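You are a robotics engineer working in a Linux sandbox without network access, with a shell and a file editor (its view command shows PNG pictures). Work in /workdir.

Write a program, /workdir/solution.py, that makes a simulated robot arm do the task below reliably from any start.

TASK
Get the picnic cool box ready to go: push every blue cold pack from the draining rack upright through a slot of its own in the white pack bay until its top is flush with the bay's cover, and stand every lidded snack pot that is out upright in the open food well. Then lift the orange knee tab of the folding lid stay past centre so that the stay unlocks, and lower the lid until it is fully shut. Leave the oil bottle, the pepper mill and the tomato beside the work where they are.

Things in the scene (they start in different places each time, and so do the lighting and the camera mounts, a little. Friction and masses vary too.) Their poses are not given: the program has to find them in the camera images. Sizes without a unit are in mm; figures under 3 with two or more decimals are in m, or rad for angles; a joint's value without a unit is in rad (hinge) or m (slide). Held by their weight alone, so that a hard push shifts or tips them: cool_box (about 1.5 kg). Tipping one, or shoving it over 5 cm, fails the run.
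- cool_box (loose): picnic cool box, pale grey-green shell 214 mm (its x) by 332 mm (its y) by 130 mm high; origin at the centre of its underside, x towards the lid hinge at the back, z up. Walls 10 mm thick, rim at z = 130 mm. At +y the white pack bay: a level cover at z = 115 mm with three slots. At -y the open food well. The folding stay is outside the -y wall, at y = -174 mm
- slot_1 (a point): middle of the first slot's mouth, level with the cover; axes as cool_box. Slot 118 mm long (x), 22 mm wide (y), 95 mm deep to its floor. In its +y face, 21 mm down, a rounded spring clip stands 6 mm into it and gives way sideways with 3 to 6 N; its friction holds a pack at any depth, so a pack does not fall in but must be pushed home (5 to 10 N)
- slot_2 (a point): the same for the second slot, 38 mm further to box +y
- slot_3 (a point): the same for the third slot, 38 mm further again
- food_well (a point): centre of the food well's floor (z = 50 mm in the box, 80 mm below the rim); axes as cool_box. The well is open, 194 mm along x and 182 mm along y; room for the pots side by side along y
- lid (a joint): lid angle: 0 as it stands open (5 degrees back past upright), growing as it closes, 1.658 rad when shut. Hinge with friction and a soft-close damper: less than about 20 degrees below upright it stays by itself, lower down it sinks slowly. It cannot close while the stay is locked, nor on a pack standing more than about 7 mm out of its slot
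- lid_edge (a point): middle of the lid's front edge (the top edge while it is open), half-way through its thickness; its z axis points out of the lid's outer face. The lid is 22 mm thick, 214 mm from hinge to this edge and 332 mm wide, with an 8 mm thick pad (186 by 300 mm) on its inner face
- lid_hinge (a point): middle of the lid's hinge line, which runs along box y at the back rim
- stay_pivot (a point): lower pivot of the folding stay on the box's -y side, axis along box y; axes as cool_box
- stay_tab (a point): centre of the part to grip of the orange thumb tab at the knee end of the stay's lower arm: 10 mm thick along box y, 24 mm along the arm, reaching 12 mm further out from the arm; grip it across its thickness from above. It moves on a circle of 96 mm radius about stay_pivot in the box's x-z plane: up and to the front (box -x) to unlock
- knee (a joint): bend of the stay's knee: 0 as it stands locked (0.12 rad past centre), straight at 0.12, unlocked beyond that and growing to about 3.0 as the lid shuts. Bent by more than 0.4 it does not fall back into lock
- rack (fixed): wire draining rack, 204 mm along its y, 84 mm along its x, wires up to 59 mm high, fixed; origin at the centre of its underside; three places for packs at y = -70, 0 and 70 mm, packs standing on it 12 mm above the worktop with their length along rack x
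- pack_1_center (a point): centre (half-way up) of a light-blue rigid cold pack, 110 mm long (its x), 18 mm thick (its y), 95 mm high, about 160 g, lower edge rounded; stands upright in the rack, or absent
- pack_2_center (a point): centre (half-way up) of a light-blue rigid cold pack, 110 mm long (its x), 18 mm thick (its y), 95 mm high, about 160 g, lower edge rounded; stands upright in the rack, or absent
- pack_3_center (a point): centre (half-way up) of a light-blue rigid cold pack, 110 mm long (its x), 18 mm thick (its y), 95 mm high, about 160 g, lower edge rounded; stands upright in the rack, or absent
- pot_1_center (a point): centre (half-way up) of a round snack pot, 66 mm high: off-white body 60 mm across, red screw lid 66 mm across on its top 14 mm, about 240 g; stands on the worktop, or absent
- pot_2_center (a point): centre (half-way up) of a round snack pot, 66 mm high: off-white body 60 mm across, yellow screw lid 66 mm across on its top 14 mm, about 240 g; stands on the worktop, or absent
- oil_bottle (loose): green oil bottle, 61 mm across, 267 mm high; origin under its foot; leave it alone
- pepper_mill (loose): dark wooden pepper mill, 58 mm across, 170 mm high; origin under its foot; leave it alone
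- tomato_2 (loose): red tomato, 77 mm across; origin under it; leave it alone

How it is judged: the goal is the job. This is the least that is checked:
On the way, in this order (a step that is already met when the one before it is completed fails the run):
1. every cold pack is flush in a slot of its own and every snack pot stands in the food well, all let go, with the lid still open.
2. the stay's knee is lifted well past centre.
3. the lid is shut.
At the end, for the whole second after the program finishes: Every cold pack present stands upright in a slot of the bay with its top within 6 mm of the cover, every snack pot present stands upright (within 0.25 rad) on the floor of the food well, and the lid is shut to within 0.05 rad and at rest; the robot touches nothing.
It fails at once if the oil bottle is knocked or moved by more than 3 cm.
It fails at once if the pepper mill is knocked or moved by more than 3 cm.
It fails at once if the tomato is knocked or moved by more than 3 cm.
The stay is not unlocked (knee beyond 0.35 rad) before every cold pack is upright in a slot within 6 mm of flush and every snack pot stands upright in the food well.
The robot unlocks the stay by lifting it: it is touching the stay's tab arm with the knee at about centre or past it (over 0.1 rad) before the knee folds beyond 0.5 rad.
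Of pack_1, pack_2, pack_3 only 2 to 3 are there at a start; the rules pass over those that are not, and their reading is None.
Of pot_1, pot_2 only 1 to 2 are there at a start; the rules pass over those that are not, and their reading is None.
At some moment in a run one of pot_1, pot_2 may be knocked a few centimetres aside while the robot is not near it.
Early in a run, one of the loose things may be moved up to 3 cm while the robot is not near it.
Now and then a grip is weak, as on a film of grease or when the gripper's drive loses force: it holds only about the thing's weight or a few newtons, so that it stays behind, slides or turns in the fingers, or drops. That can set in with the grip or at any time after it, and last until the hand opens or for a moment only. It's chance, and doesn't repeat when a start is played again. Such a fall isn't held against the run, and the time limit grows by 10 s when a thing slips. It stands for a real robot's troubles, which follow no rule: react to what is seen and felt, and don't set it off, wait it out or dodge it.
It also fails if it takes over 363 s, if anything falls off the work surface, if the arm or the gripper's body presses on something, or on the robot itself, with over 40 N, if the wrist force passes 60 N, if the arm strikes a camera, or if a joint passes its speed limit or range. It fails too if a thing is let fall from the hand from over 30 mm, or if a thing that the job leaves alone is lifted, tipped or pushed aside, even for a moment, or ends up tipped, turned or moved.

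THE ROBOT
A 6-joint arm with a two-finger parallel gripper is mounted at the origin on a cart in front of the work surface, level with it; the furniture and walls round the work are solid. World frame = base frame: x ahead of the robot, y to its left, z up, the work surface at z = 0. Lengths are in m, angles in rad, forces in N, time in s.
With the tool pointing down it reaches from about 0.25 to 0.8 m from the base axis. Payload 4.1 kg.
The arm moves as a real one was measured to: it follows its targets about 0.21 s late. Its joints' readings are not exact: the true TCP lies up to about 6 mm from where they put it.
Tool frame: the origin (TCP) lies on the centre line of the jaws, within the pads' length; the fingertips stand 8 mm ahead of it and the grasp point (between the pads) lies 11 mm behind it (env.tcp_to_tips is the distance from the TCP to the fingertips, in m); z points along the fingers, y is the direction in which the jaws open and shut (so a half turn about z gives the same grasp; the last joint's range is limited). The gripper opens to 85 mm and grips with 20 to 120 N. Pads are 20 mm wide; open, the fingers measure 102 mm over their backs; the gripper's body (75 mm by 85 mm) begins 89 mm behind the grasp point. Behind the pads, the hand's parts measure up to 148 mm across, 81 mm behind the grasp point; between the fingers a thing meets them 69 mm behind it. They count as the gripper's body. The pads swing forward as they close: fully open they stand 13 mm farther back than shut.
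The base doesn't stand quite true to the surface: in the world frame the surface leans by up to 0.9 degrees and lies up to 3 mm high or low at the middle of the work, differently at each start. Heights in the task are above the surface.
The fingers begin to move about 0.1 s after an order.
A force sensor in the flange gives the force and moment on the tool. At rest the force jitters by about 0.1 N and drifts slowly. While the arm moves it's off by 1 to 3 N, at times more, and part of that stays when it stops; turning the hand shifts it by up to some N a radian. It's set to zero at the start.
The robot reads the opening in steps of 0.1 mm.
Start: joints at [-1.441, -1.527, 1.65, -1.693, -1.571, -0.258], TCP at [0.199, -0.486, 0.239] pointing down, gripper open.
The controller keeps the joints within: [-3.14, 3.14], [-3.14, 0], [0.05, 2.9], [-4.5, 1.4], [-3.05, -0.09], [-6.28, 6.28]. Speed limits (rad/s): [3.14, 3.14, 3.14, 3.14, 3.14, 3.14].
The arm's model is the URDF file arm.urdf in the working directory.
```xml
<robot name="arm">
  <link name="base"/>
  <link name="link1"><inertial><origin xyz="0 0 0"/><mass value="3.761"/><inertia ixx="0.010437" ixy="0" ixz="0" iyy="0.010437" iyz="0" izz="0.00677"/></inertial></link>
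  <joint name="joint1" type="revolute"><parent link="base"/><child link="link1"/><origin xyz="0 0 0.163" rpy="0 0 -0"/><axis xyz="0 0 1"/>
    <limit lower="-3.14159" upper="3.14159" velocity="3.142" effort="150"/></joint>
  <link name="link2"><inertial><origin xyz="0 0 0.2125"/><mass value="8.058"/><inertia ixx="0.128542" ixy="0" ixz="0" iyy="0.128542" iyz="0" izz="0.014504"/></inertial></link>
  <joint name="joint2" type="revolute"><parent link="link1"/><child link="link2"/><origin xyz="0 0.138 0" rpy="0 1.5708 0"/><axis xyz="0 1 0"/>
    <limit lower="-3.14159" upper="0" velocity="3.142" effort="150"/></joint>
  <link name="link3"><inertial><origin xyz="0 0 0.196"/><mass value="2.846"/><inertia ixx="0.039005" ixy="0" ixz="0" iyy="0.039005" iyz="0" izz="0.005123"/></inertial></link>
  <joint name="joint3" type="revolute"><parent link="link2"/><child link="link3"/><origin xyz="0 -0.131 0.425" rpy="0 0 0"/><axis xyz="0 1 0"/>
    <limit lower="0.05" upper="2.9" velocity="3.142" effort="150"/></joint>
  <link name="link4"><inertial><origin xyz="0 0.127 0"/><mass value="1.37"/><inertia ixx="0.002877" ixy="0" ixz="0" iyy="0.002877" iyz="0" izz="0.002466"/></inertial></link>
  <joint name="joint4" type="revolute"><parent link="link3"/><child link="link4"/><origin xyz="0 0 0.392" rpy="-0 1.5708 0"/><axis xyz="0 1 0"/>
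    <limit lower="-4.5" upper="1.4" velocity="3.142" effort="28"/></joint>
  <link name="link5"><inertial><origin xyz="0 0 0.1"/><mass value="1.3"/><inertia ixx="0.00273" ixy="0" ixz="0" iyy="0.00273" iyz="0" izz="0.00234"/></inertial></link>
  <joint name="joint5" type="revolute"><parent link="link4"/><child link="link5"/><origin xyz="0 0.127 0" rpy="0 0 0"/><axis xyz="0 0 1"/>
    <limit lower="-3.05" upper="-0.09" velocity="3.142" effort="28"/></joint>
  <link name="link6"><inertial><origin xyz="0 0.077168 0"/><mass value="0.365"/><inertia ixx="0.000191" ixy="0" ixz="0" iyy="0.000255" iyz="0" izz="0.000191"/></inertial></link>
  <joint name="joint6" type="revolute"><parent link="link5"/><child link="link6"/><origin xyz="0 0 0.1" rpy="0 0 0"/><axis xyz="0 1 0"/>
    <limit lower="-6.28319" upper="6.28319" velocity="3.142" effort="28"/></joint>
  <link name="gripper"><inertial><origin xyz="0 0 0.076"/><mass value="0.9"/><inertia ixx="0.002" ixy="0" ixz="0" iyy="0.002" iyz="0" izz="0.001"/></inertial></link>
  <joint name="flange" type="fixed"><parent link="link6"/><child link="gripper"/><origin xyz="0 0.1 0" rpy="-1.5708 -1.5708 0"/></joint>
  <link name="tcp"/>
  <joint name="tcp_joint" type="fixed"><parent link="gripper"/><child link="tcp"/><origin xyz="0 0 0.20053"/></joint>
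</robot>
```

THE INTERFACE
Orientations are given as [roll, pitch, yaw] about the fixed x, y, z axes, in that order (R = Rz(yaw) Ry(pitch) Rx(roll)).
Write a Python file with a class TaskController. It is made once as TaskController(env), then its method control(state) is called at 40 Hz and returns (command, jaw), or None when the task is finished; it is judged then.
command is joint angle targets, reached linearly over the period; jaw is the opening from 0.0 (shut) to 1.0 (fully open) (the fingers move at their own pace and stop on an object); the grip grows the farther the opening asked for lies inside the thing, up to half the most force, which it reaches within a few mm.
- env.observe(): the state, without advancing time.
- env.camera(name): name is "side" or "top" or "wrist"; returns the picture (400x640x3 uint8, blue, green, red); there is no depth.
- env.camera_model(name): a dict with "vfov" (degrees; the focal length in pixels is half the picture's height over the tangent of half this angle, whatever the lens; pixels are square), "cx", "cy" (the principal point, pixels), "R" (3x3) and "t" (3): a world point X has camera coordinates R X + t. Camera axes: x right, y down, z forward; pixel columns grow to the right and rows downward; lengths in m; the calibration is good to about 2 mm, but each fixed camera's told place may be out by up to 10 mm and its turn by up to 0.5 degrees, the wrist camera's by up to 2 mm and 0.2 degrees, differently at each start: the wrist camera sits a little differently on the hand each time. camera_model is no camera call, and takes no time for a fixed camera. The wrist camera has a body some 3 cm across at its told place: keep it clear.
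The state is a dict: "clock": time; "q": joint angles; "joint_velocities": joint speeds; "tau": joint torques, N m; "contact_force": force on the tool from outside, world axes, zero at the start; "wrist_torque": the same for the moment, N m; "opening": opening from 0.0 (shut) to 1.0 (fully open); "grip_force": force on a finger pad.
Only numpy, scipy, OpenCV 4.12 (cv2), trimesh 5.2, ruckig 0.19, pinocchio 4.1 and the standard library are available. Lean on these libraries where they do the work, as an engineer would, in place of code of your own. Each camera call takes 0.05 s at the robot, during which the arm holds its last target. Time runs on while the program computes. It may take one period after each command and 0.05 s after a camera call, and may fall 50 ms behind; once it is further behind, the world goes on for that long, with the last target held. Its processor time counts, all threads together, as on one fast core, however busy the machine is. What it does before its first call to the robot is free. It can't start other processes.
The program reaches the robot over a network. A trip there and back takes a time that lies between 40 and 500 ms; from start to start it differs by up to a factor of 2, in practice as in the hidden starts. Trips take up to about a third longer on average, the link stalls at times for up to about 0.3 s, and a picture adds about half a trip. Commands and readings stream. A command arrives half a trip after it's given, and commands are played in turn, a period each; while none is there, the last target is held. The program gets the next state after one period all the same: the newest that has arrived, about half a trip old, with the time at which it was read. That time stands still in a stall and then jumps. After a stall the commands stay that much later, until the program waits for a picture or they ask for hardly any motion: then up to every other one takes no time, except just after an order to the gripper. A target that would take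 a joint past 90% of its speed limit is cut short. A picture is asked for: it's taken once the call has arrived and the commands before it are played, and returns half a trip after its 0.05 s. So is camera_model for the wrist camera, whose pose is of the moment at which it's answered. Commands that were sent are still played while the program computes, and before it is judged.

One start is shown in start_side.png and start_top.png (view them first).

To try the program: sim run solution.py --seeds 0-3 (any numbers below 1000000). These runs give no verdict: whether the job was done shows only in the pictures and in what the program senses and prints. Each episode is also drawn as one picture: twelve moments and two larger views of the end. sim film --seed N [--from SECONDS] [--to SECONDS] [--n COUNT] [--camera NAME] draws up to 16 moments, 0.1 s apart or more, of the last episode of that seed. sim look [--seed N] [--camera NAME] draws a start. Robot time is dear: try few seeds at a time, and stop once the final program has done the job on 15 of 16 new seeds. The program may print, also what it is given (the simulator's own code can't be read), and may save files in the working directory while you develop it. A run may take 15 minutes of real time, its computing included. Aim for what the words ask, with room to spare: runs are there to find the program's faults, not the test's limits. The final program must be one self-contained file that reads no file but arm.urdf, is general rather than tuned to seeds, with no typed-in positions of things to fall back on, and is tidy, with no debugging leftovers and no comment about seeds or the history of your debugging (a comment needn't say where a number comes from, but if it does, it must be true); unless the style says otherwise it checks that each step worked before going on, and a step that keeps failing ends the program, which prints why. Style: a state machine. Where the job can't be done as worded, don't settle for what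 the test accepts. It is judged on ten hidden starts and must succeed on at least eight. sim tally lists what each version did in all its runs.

View /workdir/start_side.png

View /workdir/start_top.png

```bash
cd /workdir; ls -la; sim --help; sim run --help; sim look --help; sim film --help; nproc; python -V
```

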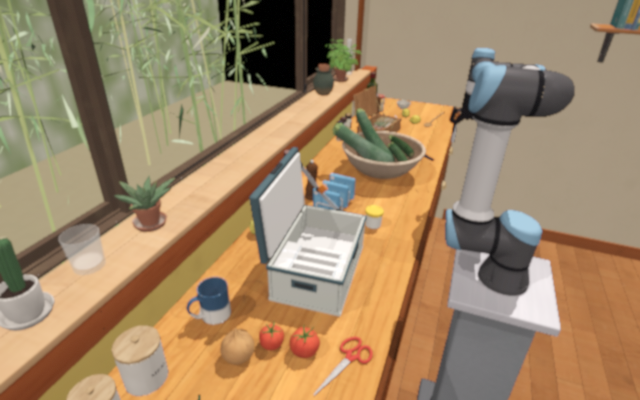

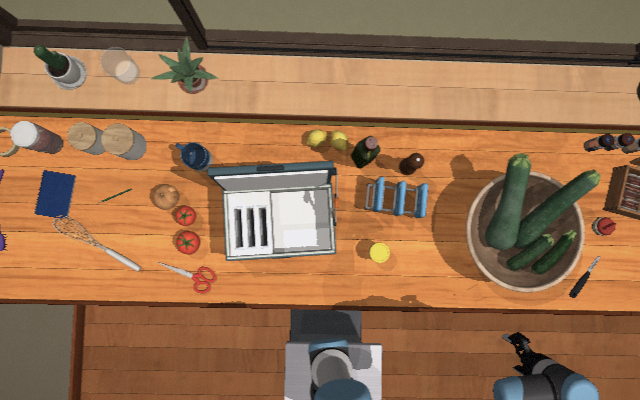

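```text
total 700
drwxr-xr-x  3 agent agent   4096 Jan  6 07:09 .
drwxr-xr-x 23 root  root    4096 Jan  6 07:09 ..
-rw-r--r--  1 agent agent   2854 Jan  1  1970 arm.urdf
drwxr-xr-x  2 agent agent   4096 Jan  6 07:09 pics
-rw-r--r--  1 agent agent 301812 Jan  1  1970 start_side.png
-rw-r--r--  1 agent agent 394928 Jan  1  1970 start_top.png
usage: sim [-h] {run,look,film,tally} ...

positional arguments:
  {run,look,film,tally}

options:
  -h, --help            show this help message and exit
usage: sim run [-h] [--seeds SEEDS] [--film] program

positional arguments:
  program

options:
  -h, --help     show this help message and exit
  --seeds SEEDS
  --film
usage: sim look [-h] [--seed SEED] [--camera CAMERA]

options:
  -h, --help       show this help message and exit
  --seed SEED
  --camera CAMERA
usage: sim film [-h] [--seed SEED] [--from START] [--to STOP] [--n N]
                [--camera CAMERA]

options:
  -h, --help       show this help message and exit
  --seed SEED
  --from START
  --to STOP
  --n N
  --camera CAMERA
4
Python 3.13.15
```

```bash
cd /workdir; for s in 0 1 2 3 4 5; do sim look --seed $s --camera top; done; sim look --seed 0 --camera wrist; sim look --seed 1; ls pics; sim tally
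```

```text
picture: /workdir/pics/look_1.png
picture: /workdir/pics/look_2.png
picture: /workdir/pics/look_3.png
picture: /workdir/pics/look_4.png
picture: /workdir/pics/look_5.png
picture: /workdir/pics/look_6.png
picture: /workdir/pics/look_7.png
picture: /workdir/pics/look_8.png
look_1.png
look_2.png
look_3.png
look_4.png
look_5.png
look_6.png
look_7.png
look_8.png
no runs yet
```

```bash
cd /workdir; python -c "
import cv2,numpy as np
I=[cv2.imread(f'pics/look_{i}.png') for i in range(1,9)]
print([i.shape for i in I])
cv2.imwrite('m.png',np.vstack([np.hstack([cv2.resize(i[100:330,130:510],None,fx=2,fy=2,interpolation=cv2.INTER_CUBIC) for i in I[k:k+2]]) for k in (0,2,4)]))
"
```

View /workdir/m.png

View /workdir/pics/look_7.png

View /workdir/pics/look_8.png

```text
[(400, 640, 3), (400, 640, 3), (400, 640, 3), (400, 640, 3), (400, 640, 3), (400, 640, 3), (400, 640, 3), (400, 640, 3)]
```

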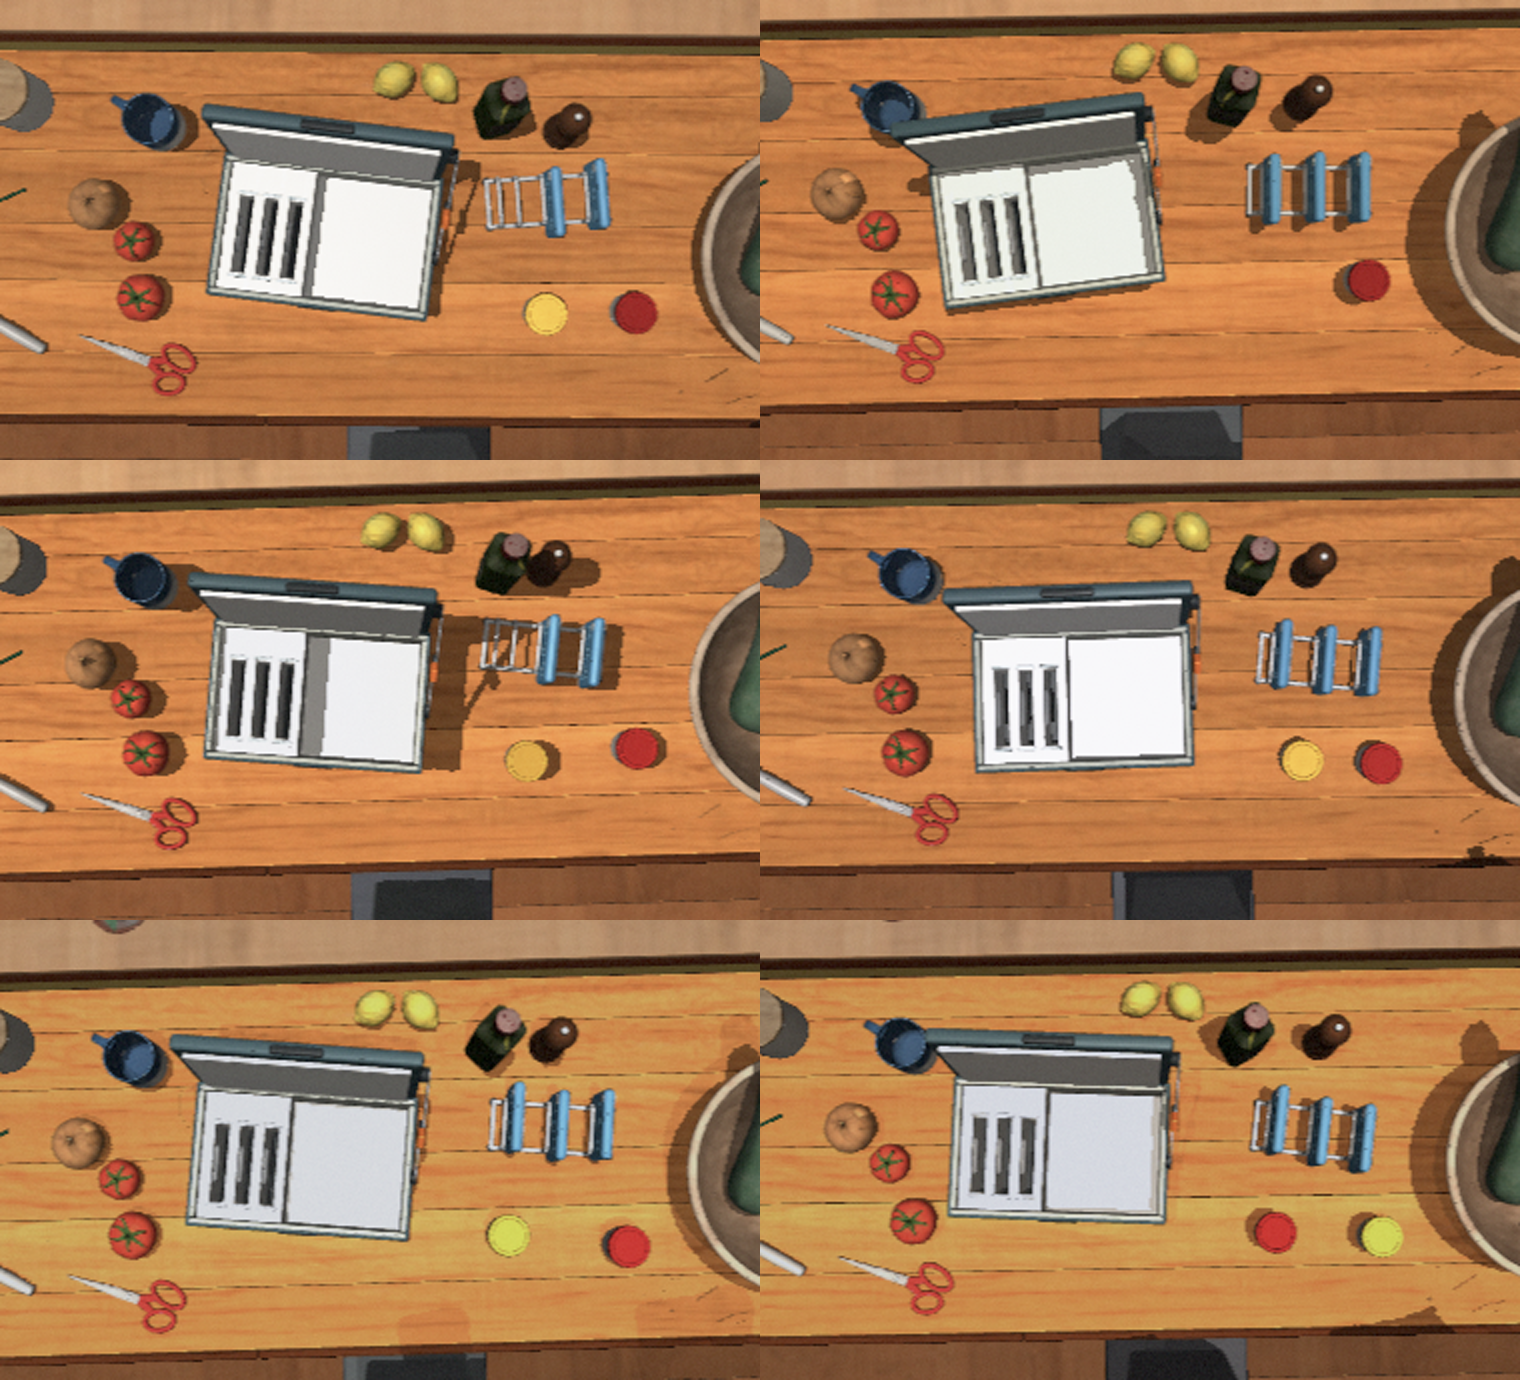

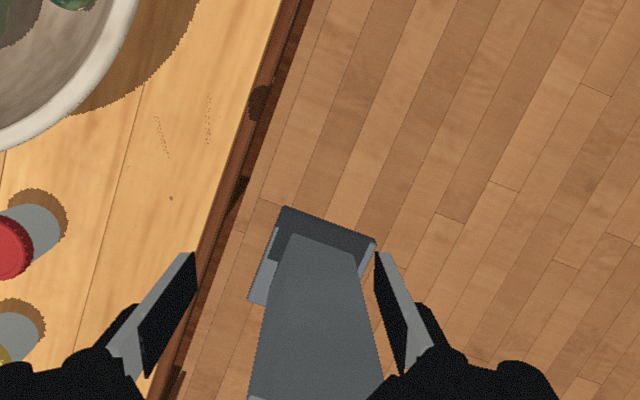

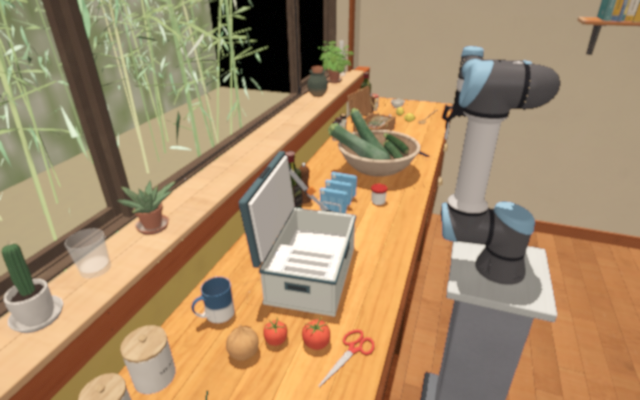

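```bash
cd /workdir; mkdir -p d; cat > p0.py <<'E'
import numpy as np, cv2, pinocchio as pin, pickle
np.set_printoptions(precision=4,suppress=True)
class TaskController:
    def __init__(s,env):
        s.env=env; s.m=pin.buildModelFromUrdf('arm.urdf'); s.d=s.m.createData(); s.n=0
    def control(s,st):
        s.n+=1
        if s.n==1:
            print(st, s.env.tcp_to_tips, [a for a in dir(s.env) if a[0]!='_'])
            pin.framesForwardKinematics(s.m,s.d,np.array(st['q']))
            T=s.d.oMf[s.m.getFrameId('tcp')].homogeneous; print(T)
            for c in ('top','side','wrist'):
                cm=s.env.camera_model(c); print(c,cm,s.env.observe()['clock'])
                R=np.array(cm['R']);t=np.array(cm['t']); C=np.eye(4);C[:3,:3]=R.T;C[:3,3]=-R.T@t; print(C)
                im=s.env.camera(c); print(s.env.observe()['clock'])
            print(np.linalg.inv(T)@C)
        print(st['clock'])
        if s.n>6: return None
        return st['q'],1.0
E
sim run p0.py --seeds 0
```

```text
seed 0: ran (2.29 s)
  peaks (forces smoothed over 0.04 s; joint_speed as a share of its limit): {'wrist_N': 0.04, 'joint_speed': 0.0}
  printed:
    {'clock': 0.0, 'q': array([-1.4411, -1.5271,  1.6496, -1.6932, -1.5708, -0.2581]), 'joint_velocities': array([ 0.0022, -0.0009, -0.0035, -0.0021, -0.0024, -0.0005]), 'tau': array([ -0.1415, -24.5957, -22.9788,  -2.5289,  -0.0005,   0.0036]), 'contact_force': array([0., 0., 0.]), 'wrist_torque': array([-0.0001, -0.0012,  0.0007]), 'grip_force': 0.0, 'opening': 0.9993793911007026} 0.008 ['Unreachable', 'camera', 'camera_model', 'observe', 'tcp_to_tips']
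    [[ 0.3782 -0.9257 -0.      0.1985]
     [-0.9257 -0.3782  0.0001 -0.486 ]
     [-0.0001 -0.     -1.      0.2391]
     [ 0.      0.      0.      1.    ]]
    top {'vfov': 47.18095690449376, 'cx': 322.9889021170008, 'cy': 204.56278243003277, 'R': array([[-0.0002, -1.    , -0.0071],
           [-0.9982,  0.0006, -0.06  ],
           [ 0.06  ,  0.0071, -0.9982]]), 't': array([0.0856, 0.6195, 1.4893])} 0.0
    [[-0.0002 -0.9982  0.06    0.5291]
     [-1.      0.0006  0.0071  0.0747]
     [-0.0071 -0.06   -0.9982  1.5243]
     [ 0.      0.      0.      1.    ]]
    0.1583
    side {'vfov': 52.03354103873375, 'cx': 322.3029293483847, 'cy': 193.86097693887697, 'R': array([[-0.937 , -0.349 , -0.0132],
           [-0.16  ,  0.4625, -0.8721],
           [ 0.3104, -0.815 , -0.4892]]), 't': array([0.5718, 0.2457, 1.2956])} 0.1583
    [[-0.937  -0.16    0.3104  0.1729]
     [-0.349   0.4625 -0.815   1.1419]
     [-0.0132 -0.8721 -0.4892  0.8557]
     [ 0.      0.      0.      1.    ]]
    0.375
    wrist {'vfov': 53.365493888616705, 'cx': 311.8652554507456, 'cy': 200.61734424334293, 'R': array([[-0.9258, -0.3779,  0.0007],
           [-0.3626,  0.8888,  0.2804],
           [-0.1066,  0.2594, -0.9599]]), 't': array([-0.0142,  0.4673,  0.5751])} 0.5
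    [[-0.9258 -0.3626 -0.1066  0.2176]
     [-0.3779  0.8888  0.2594 -0.5699]
     [ 0.0007  0.2804 -0.9599  0.421 ]
     [ 0.      0.      0.      1.    ]]
    0.7083
    [[-0.0003 -0.9599 -0.2803  0.0848]
     [ 1.     -0.0004  0.0006  0.0141]
     [-0.0007 -0.2803  0.9599 -0.1819]
     [ 0.      0.      0.      1.    ]]
    0.0
    0.7167
    0.775
    0.8
    0.8083
    0.8333
    0.8667
seed 0 drawn, picture: /workdir/pics/film_1_0.png
1 run
```

```bash
cd /workdir; cat > base.py <<'E'
import numpy as np, cv2, pinocchio as pin, pickle, time, os
from scipy.spatial.transform import Rotation as Rot
np.set_printoptions(precision=4,suppress=True,linewidth=160)
DT=0.025
def down(x,y,z,yaw=0.,pitch=0.,roll=0.):
    T=np.eye(4); T[:3,:3]=Rot.from_euler('xyz',[roll,pitch,yaw]).as_matrix()@np.diag([-1.,1,-1]); T[:3,3]=x,y,z; return T
class Base:
    def __init__(s,env):
        s.env=env; s.m=pin.buildModelFromUrdf('arm.urdf'); s.d=s.m.createData(); s.f=s.m.getFrameId('tcp'); s.g=None; s.jaw=1.; s.shots=[]; s.log=[]
    def fk(s,q):
        pin.framesForwardKinematics(s.m,s.d,np.array(q)); return s.d.oMf[s.f].homogeneous.copy()
    def ik(s,T,q):
        q=q.copy()
        for i in range(60):
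            e=pin.log6(pin.SE3(np.linalg.inv(s.fk(q))@T)).vector
            if np.linalg.norm(e)<1e-6: break
            dq=np.linalg.solve(pin.computeFrameJacobian(s.m,s.d,q,s.f),e); q+=dq*min(1,.3/abs(dq).max())
        return q
    def control(s,st):
        s.st=st
        if s.g is None: s.q=np.array(st['q']); s.g=s.run()
        try: next(s.g)
        except StopIteration: return None
        s.log.append(np.r_[st['clock'],s.q,st['q'],st['contact_force'],st['opening'],st['grip_force'],s.jaw])
        return s.q,s.jaw
    def mj(s,q,t):
        q0=s.q.copy(); n=int(t/DT)
        for i in range(1,n+1):
            u=i/n; s.q=q0+(q-q0)*(10*u**3-15*u**4+6*u**5); yield
    def ml(s,T,t):
        T0=s.fk(s.q); n=int(t/DT); w=pin.log3(T0[:3,:3].T@T[:3,:3])
        for i in range(1,n+1):
            u=i/n; u=(10*u**3-15*u**4+6*u**5); X=np.eye(4); X[:3,:3]=T0[:3,:3]@pin.exp3(w*u); X[:3,3]=T0[:3,3]*(1-u)+T[:3,3]*u
            s.q=s.ik(X,s.q); yield
    def wait(s,t):
        for i in range(int(t/DT)): yield
    def shot(s,c):
        im=s.env.camera(c); cm=s.env.camera_model(c); st=s.env.observe()
        s.shots.append(dict(c=c,im=im,cm=cm,q=st['q'],T=s.fk(st['q']),qc=s.q.copy()))
        if c=='wrist':
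            R=np.array(cm['R']);t=np.array(cm['t']); C=np.eye(4);C[:3,:3]=R.T;C[:3,3]=-R.T@t
            E=np.linalg.inv(s.fk(st['q']))@C
            print(len(s.shots)-1,E[:3,3],Rot.from_matrix(E[:3,:3]).as_rotvec(),(s.fk(st['q'])-s.fk(s.q))[:3,3]*1e3,st['contact_force'])
    def save(s,tag):
        k=0
        while os.path.exists(f'd/{tag}_{k}.pkl'): k+=1
        pickle.dump(dict(shots=s.shots,log=np.array(s.log)),open(f'd/{tag}_{k}.pkl','wb')); print('saved',k)
E
cat base.py - > p1.py <<'E'
class TaskController(Base):
    def run(s):
        s.shot('top'); s.shot('side')
        T=s.fk(s.q); T[2,3]=0.40; yield from s.ml(T,1.2)
        q=s.ik(down(.40,-.15,.40),np.array([-.7,-1.6,1.5,-1.5,-1.57,-2.2+0])); print(q)
        q[5]=(q[5]-s.q[5]+np.pi)%(2*np.pi)-np.pi+s.q[5]
        yield from s.mj(q,2.5)
        for T in [down(.42,-.15,.32),down(.46,-.15,.22),down(.46,-.05,.38),down(.44,.05,.33),down(.44,.2,.33),down(.47,.28,.24),down(.47,.2,.24)]:
            yield from s.ml(T,1.3); yield from s.wait(.8); s.shot('wrist')
        s.jaw=0; yield from s.wait(1.3); s.shot('wrist'); s.jaw=1
        yield from s.ml(down(.44,.1,.36),1.2)
        for T in [down(.45,-.05,.36,roll=.6),down(.45,-.1,.30,roll=.9)]:
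            yield from s.ml(T,1.6); yield from s.wait(.8); s.shot('wrist')
        s.save('a')
E
sim run p1.py --seeds 0
```

```text
seed 0: ran (30.97 s)
  peaks (forces smoothed over 0.04 s; joint_speed as a share of its limit): {'wrist_N': 0.76, 'joint_speed': 0.63}
  printed:
    [-0.6778 -1.7319  1.426  -1.265  -1.5708 -3.8194]
    2 [ 0.0848  0.0141 -0.1819] [-0.2235 -0.2225  1.5596] [-0.0024 -0.0013 -0.0011] [  5.1333 -12.5871  -0.2985]
    3 [ 0.0848  0.0141 -0.1818] [-0.2235 -0.2225  1.5596] [0.0003 0.0054 0.0053] [  5.2884 -12.5393   0.2294]
    4 [ 0.0848  0.0141 -0.1818] [-0.2235 -0.2225  1.5596] [0.0027 0.0013 0.0036] [  5.1207 -12.5766  -0.0448]
    5 [ 0.0848  0.0141 -0.1818] [-0.2235 -0.2225  1.5596] [ 0.0018 -0.0015  0.0023] [  5.2788 -13.0279  -0.1445]
    6 [ 0.0848  0.0141 -0.1819] [-0.2236 -0.2225  1.5596] [ 0.0008 -0.0035 -0.0045] [  5.5085 -12.8427  -0.8371]
    7 [ 0.0848  0.0141 -0.1819] [-0.2236 -0.2225  1.5596] [-0.0007  0.0017  0.0003] [  5.6754 -12.7262   0.2306]
    8 [ 0.0848  0.0141 -0.1818] [-0.2235 -0.2225  1.5596] [0.0001 0.0029 0.0024] [  5.7769 -12.5925  -0.5457]
    9 [ 0.0848  0.0141 -0.1818] [-0.2235 -0.2225  1.5596] [0.0057 0.     0.0024] [  5.8687 -12.4241  -0.518 ]
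    10 [ 0.0848  0.0141 -0.1819] [-0.2235 -0.2225  1.5596] [ 0.0034  0.0078 -0.0037] [  4.6063 -11.5757  -3.163 ]
    11 [ 0.0848  0.0141 -0.1819] [-0.2235 -0.2225  1.5596] [-0.0022  0.0036  0.0011] [ 5.1948 -9.8095 -3.3568]
    saved 0
seed 0 drawn, picture: /workdir/pics/film_2_0.png
1 run
```

```bash
cd /workdir; cat > show.py <<'E'
import sys,pickle,cv2,numpy as np
D=pickle.load(open(sys.argv[1],'rb'))['shots']
idx=[int(a) for a in sys.argv[2:]]
I=[D[i]['im'].copy() for i in idx]
for i,k in zip(I,idx): cv2.putText(i,str(k),(5,20),0,.7,(0,255,0),2)
if len(I)==1: cv2.imwrite('m.png',cv2.resize(I[0],None,fx=2.5,fy=2.5,interpolation=cv2.INTER_CUBIC)); sys.exit()
while len(I)%3: I.append(I[0]*0)
cv2.imwrite('m.png',np.vstack([np.hstack(I[k:k+3]) for k in range(0,len(I),3)]))
E
python show.py d/a_0.pkl 2 3 4 5 6 7 8 9 10 11
```

View /workdir/m.png

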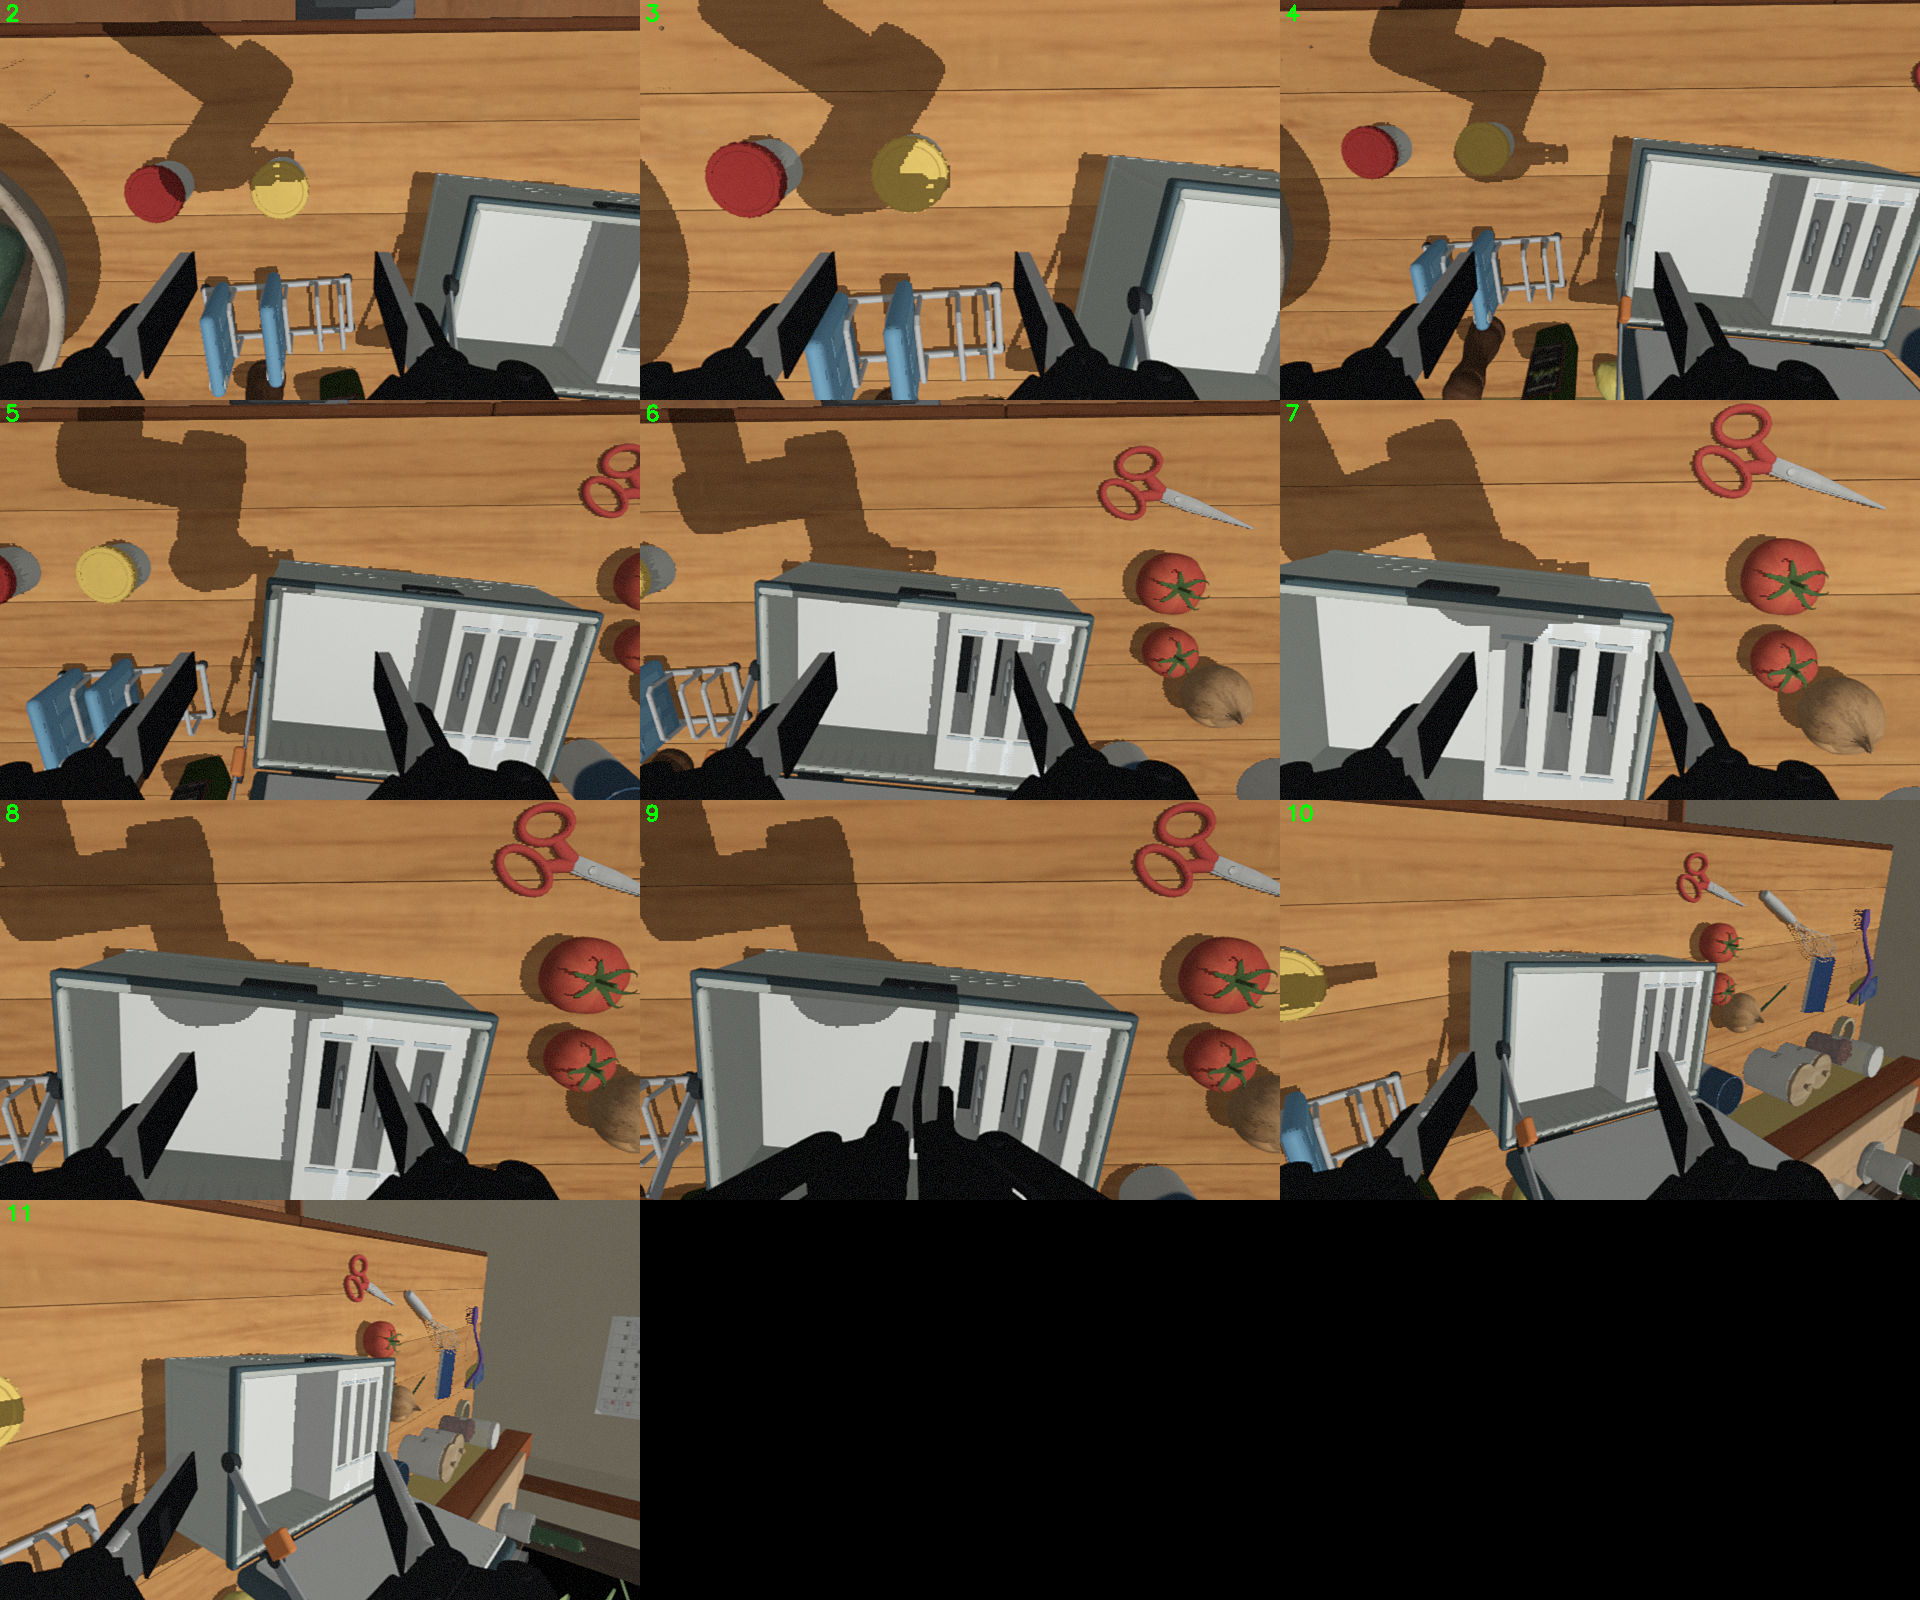

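```bash
cd /workdir; python show.py d/a_0.pkl 7; cp m.png m1.png;python show.py d/a_0.pkl 11; cp m.png m2.png; python show.py d/a_0.pkl 4; cp m.png m3.png;  python show.py d/a_0.pkl 2
```

View /workdir/m1.png

View /workdir/m2.png

View /workdir/m3.png

View /workdir/m.png

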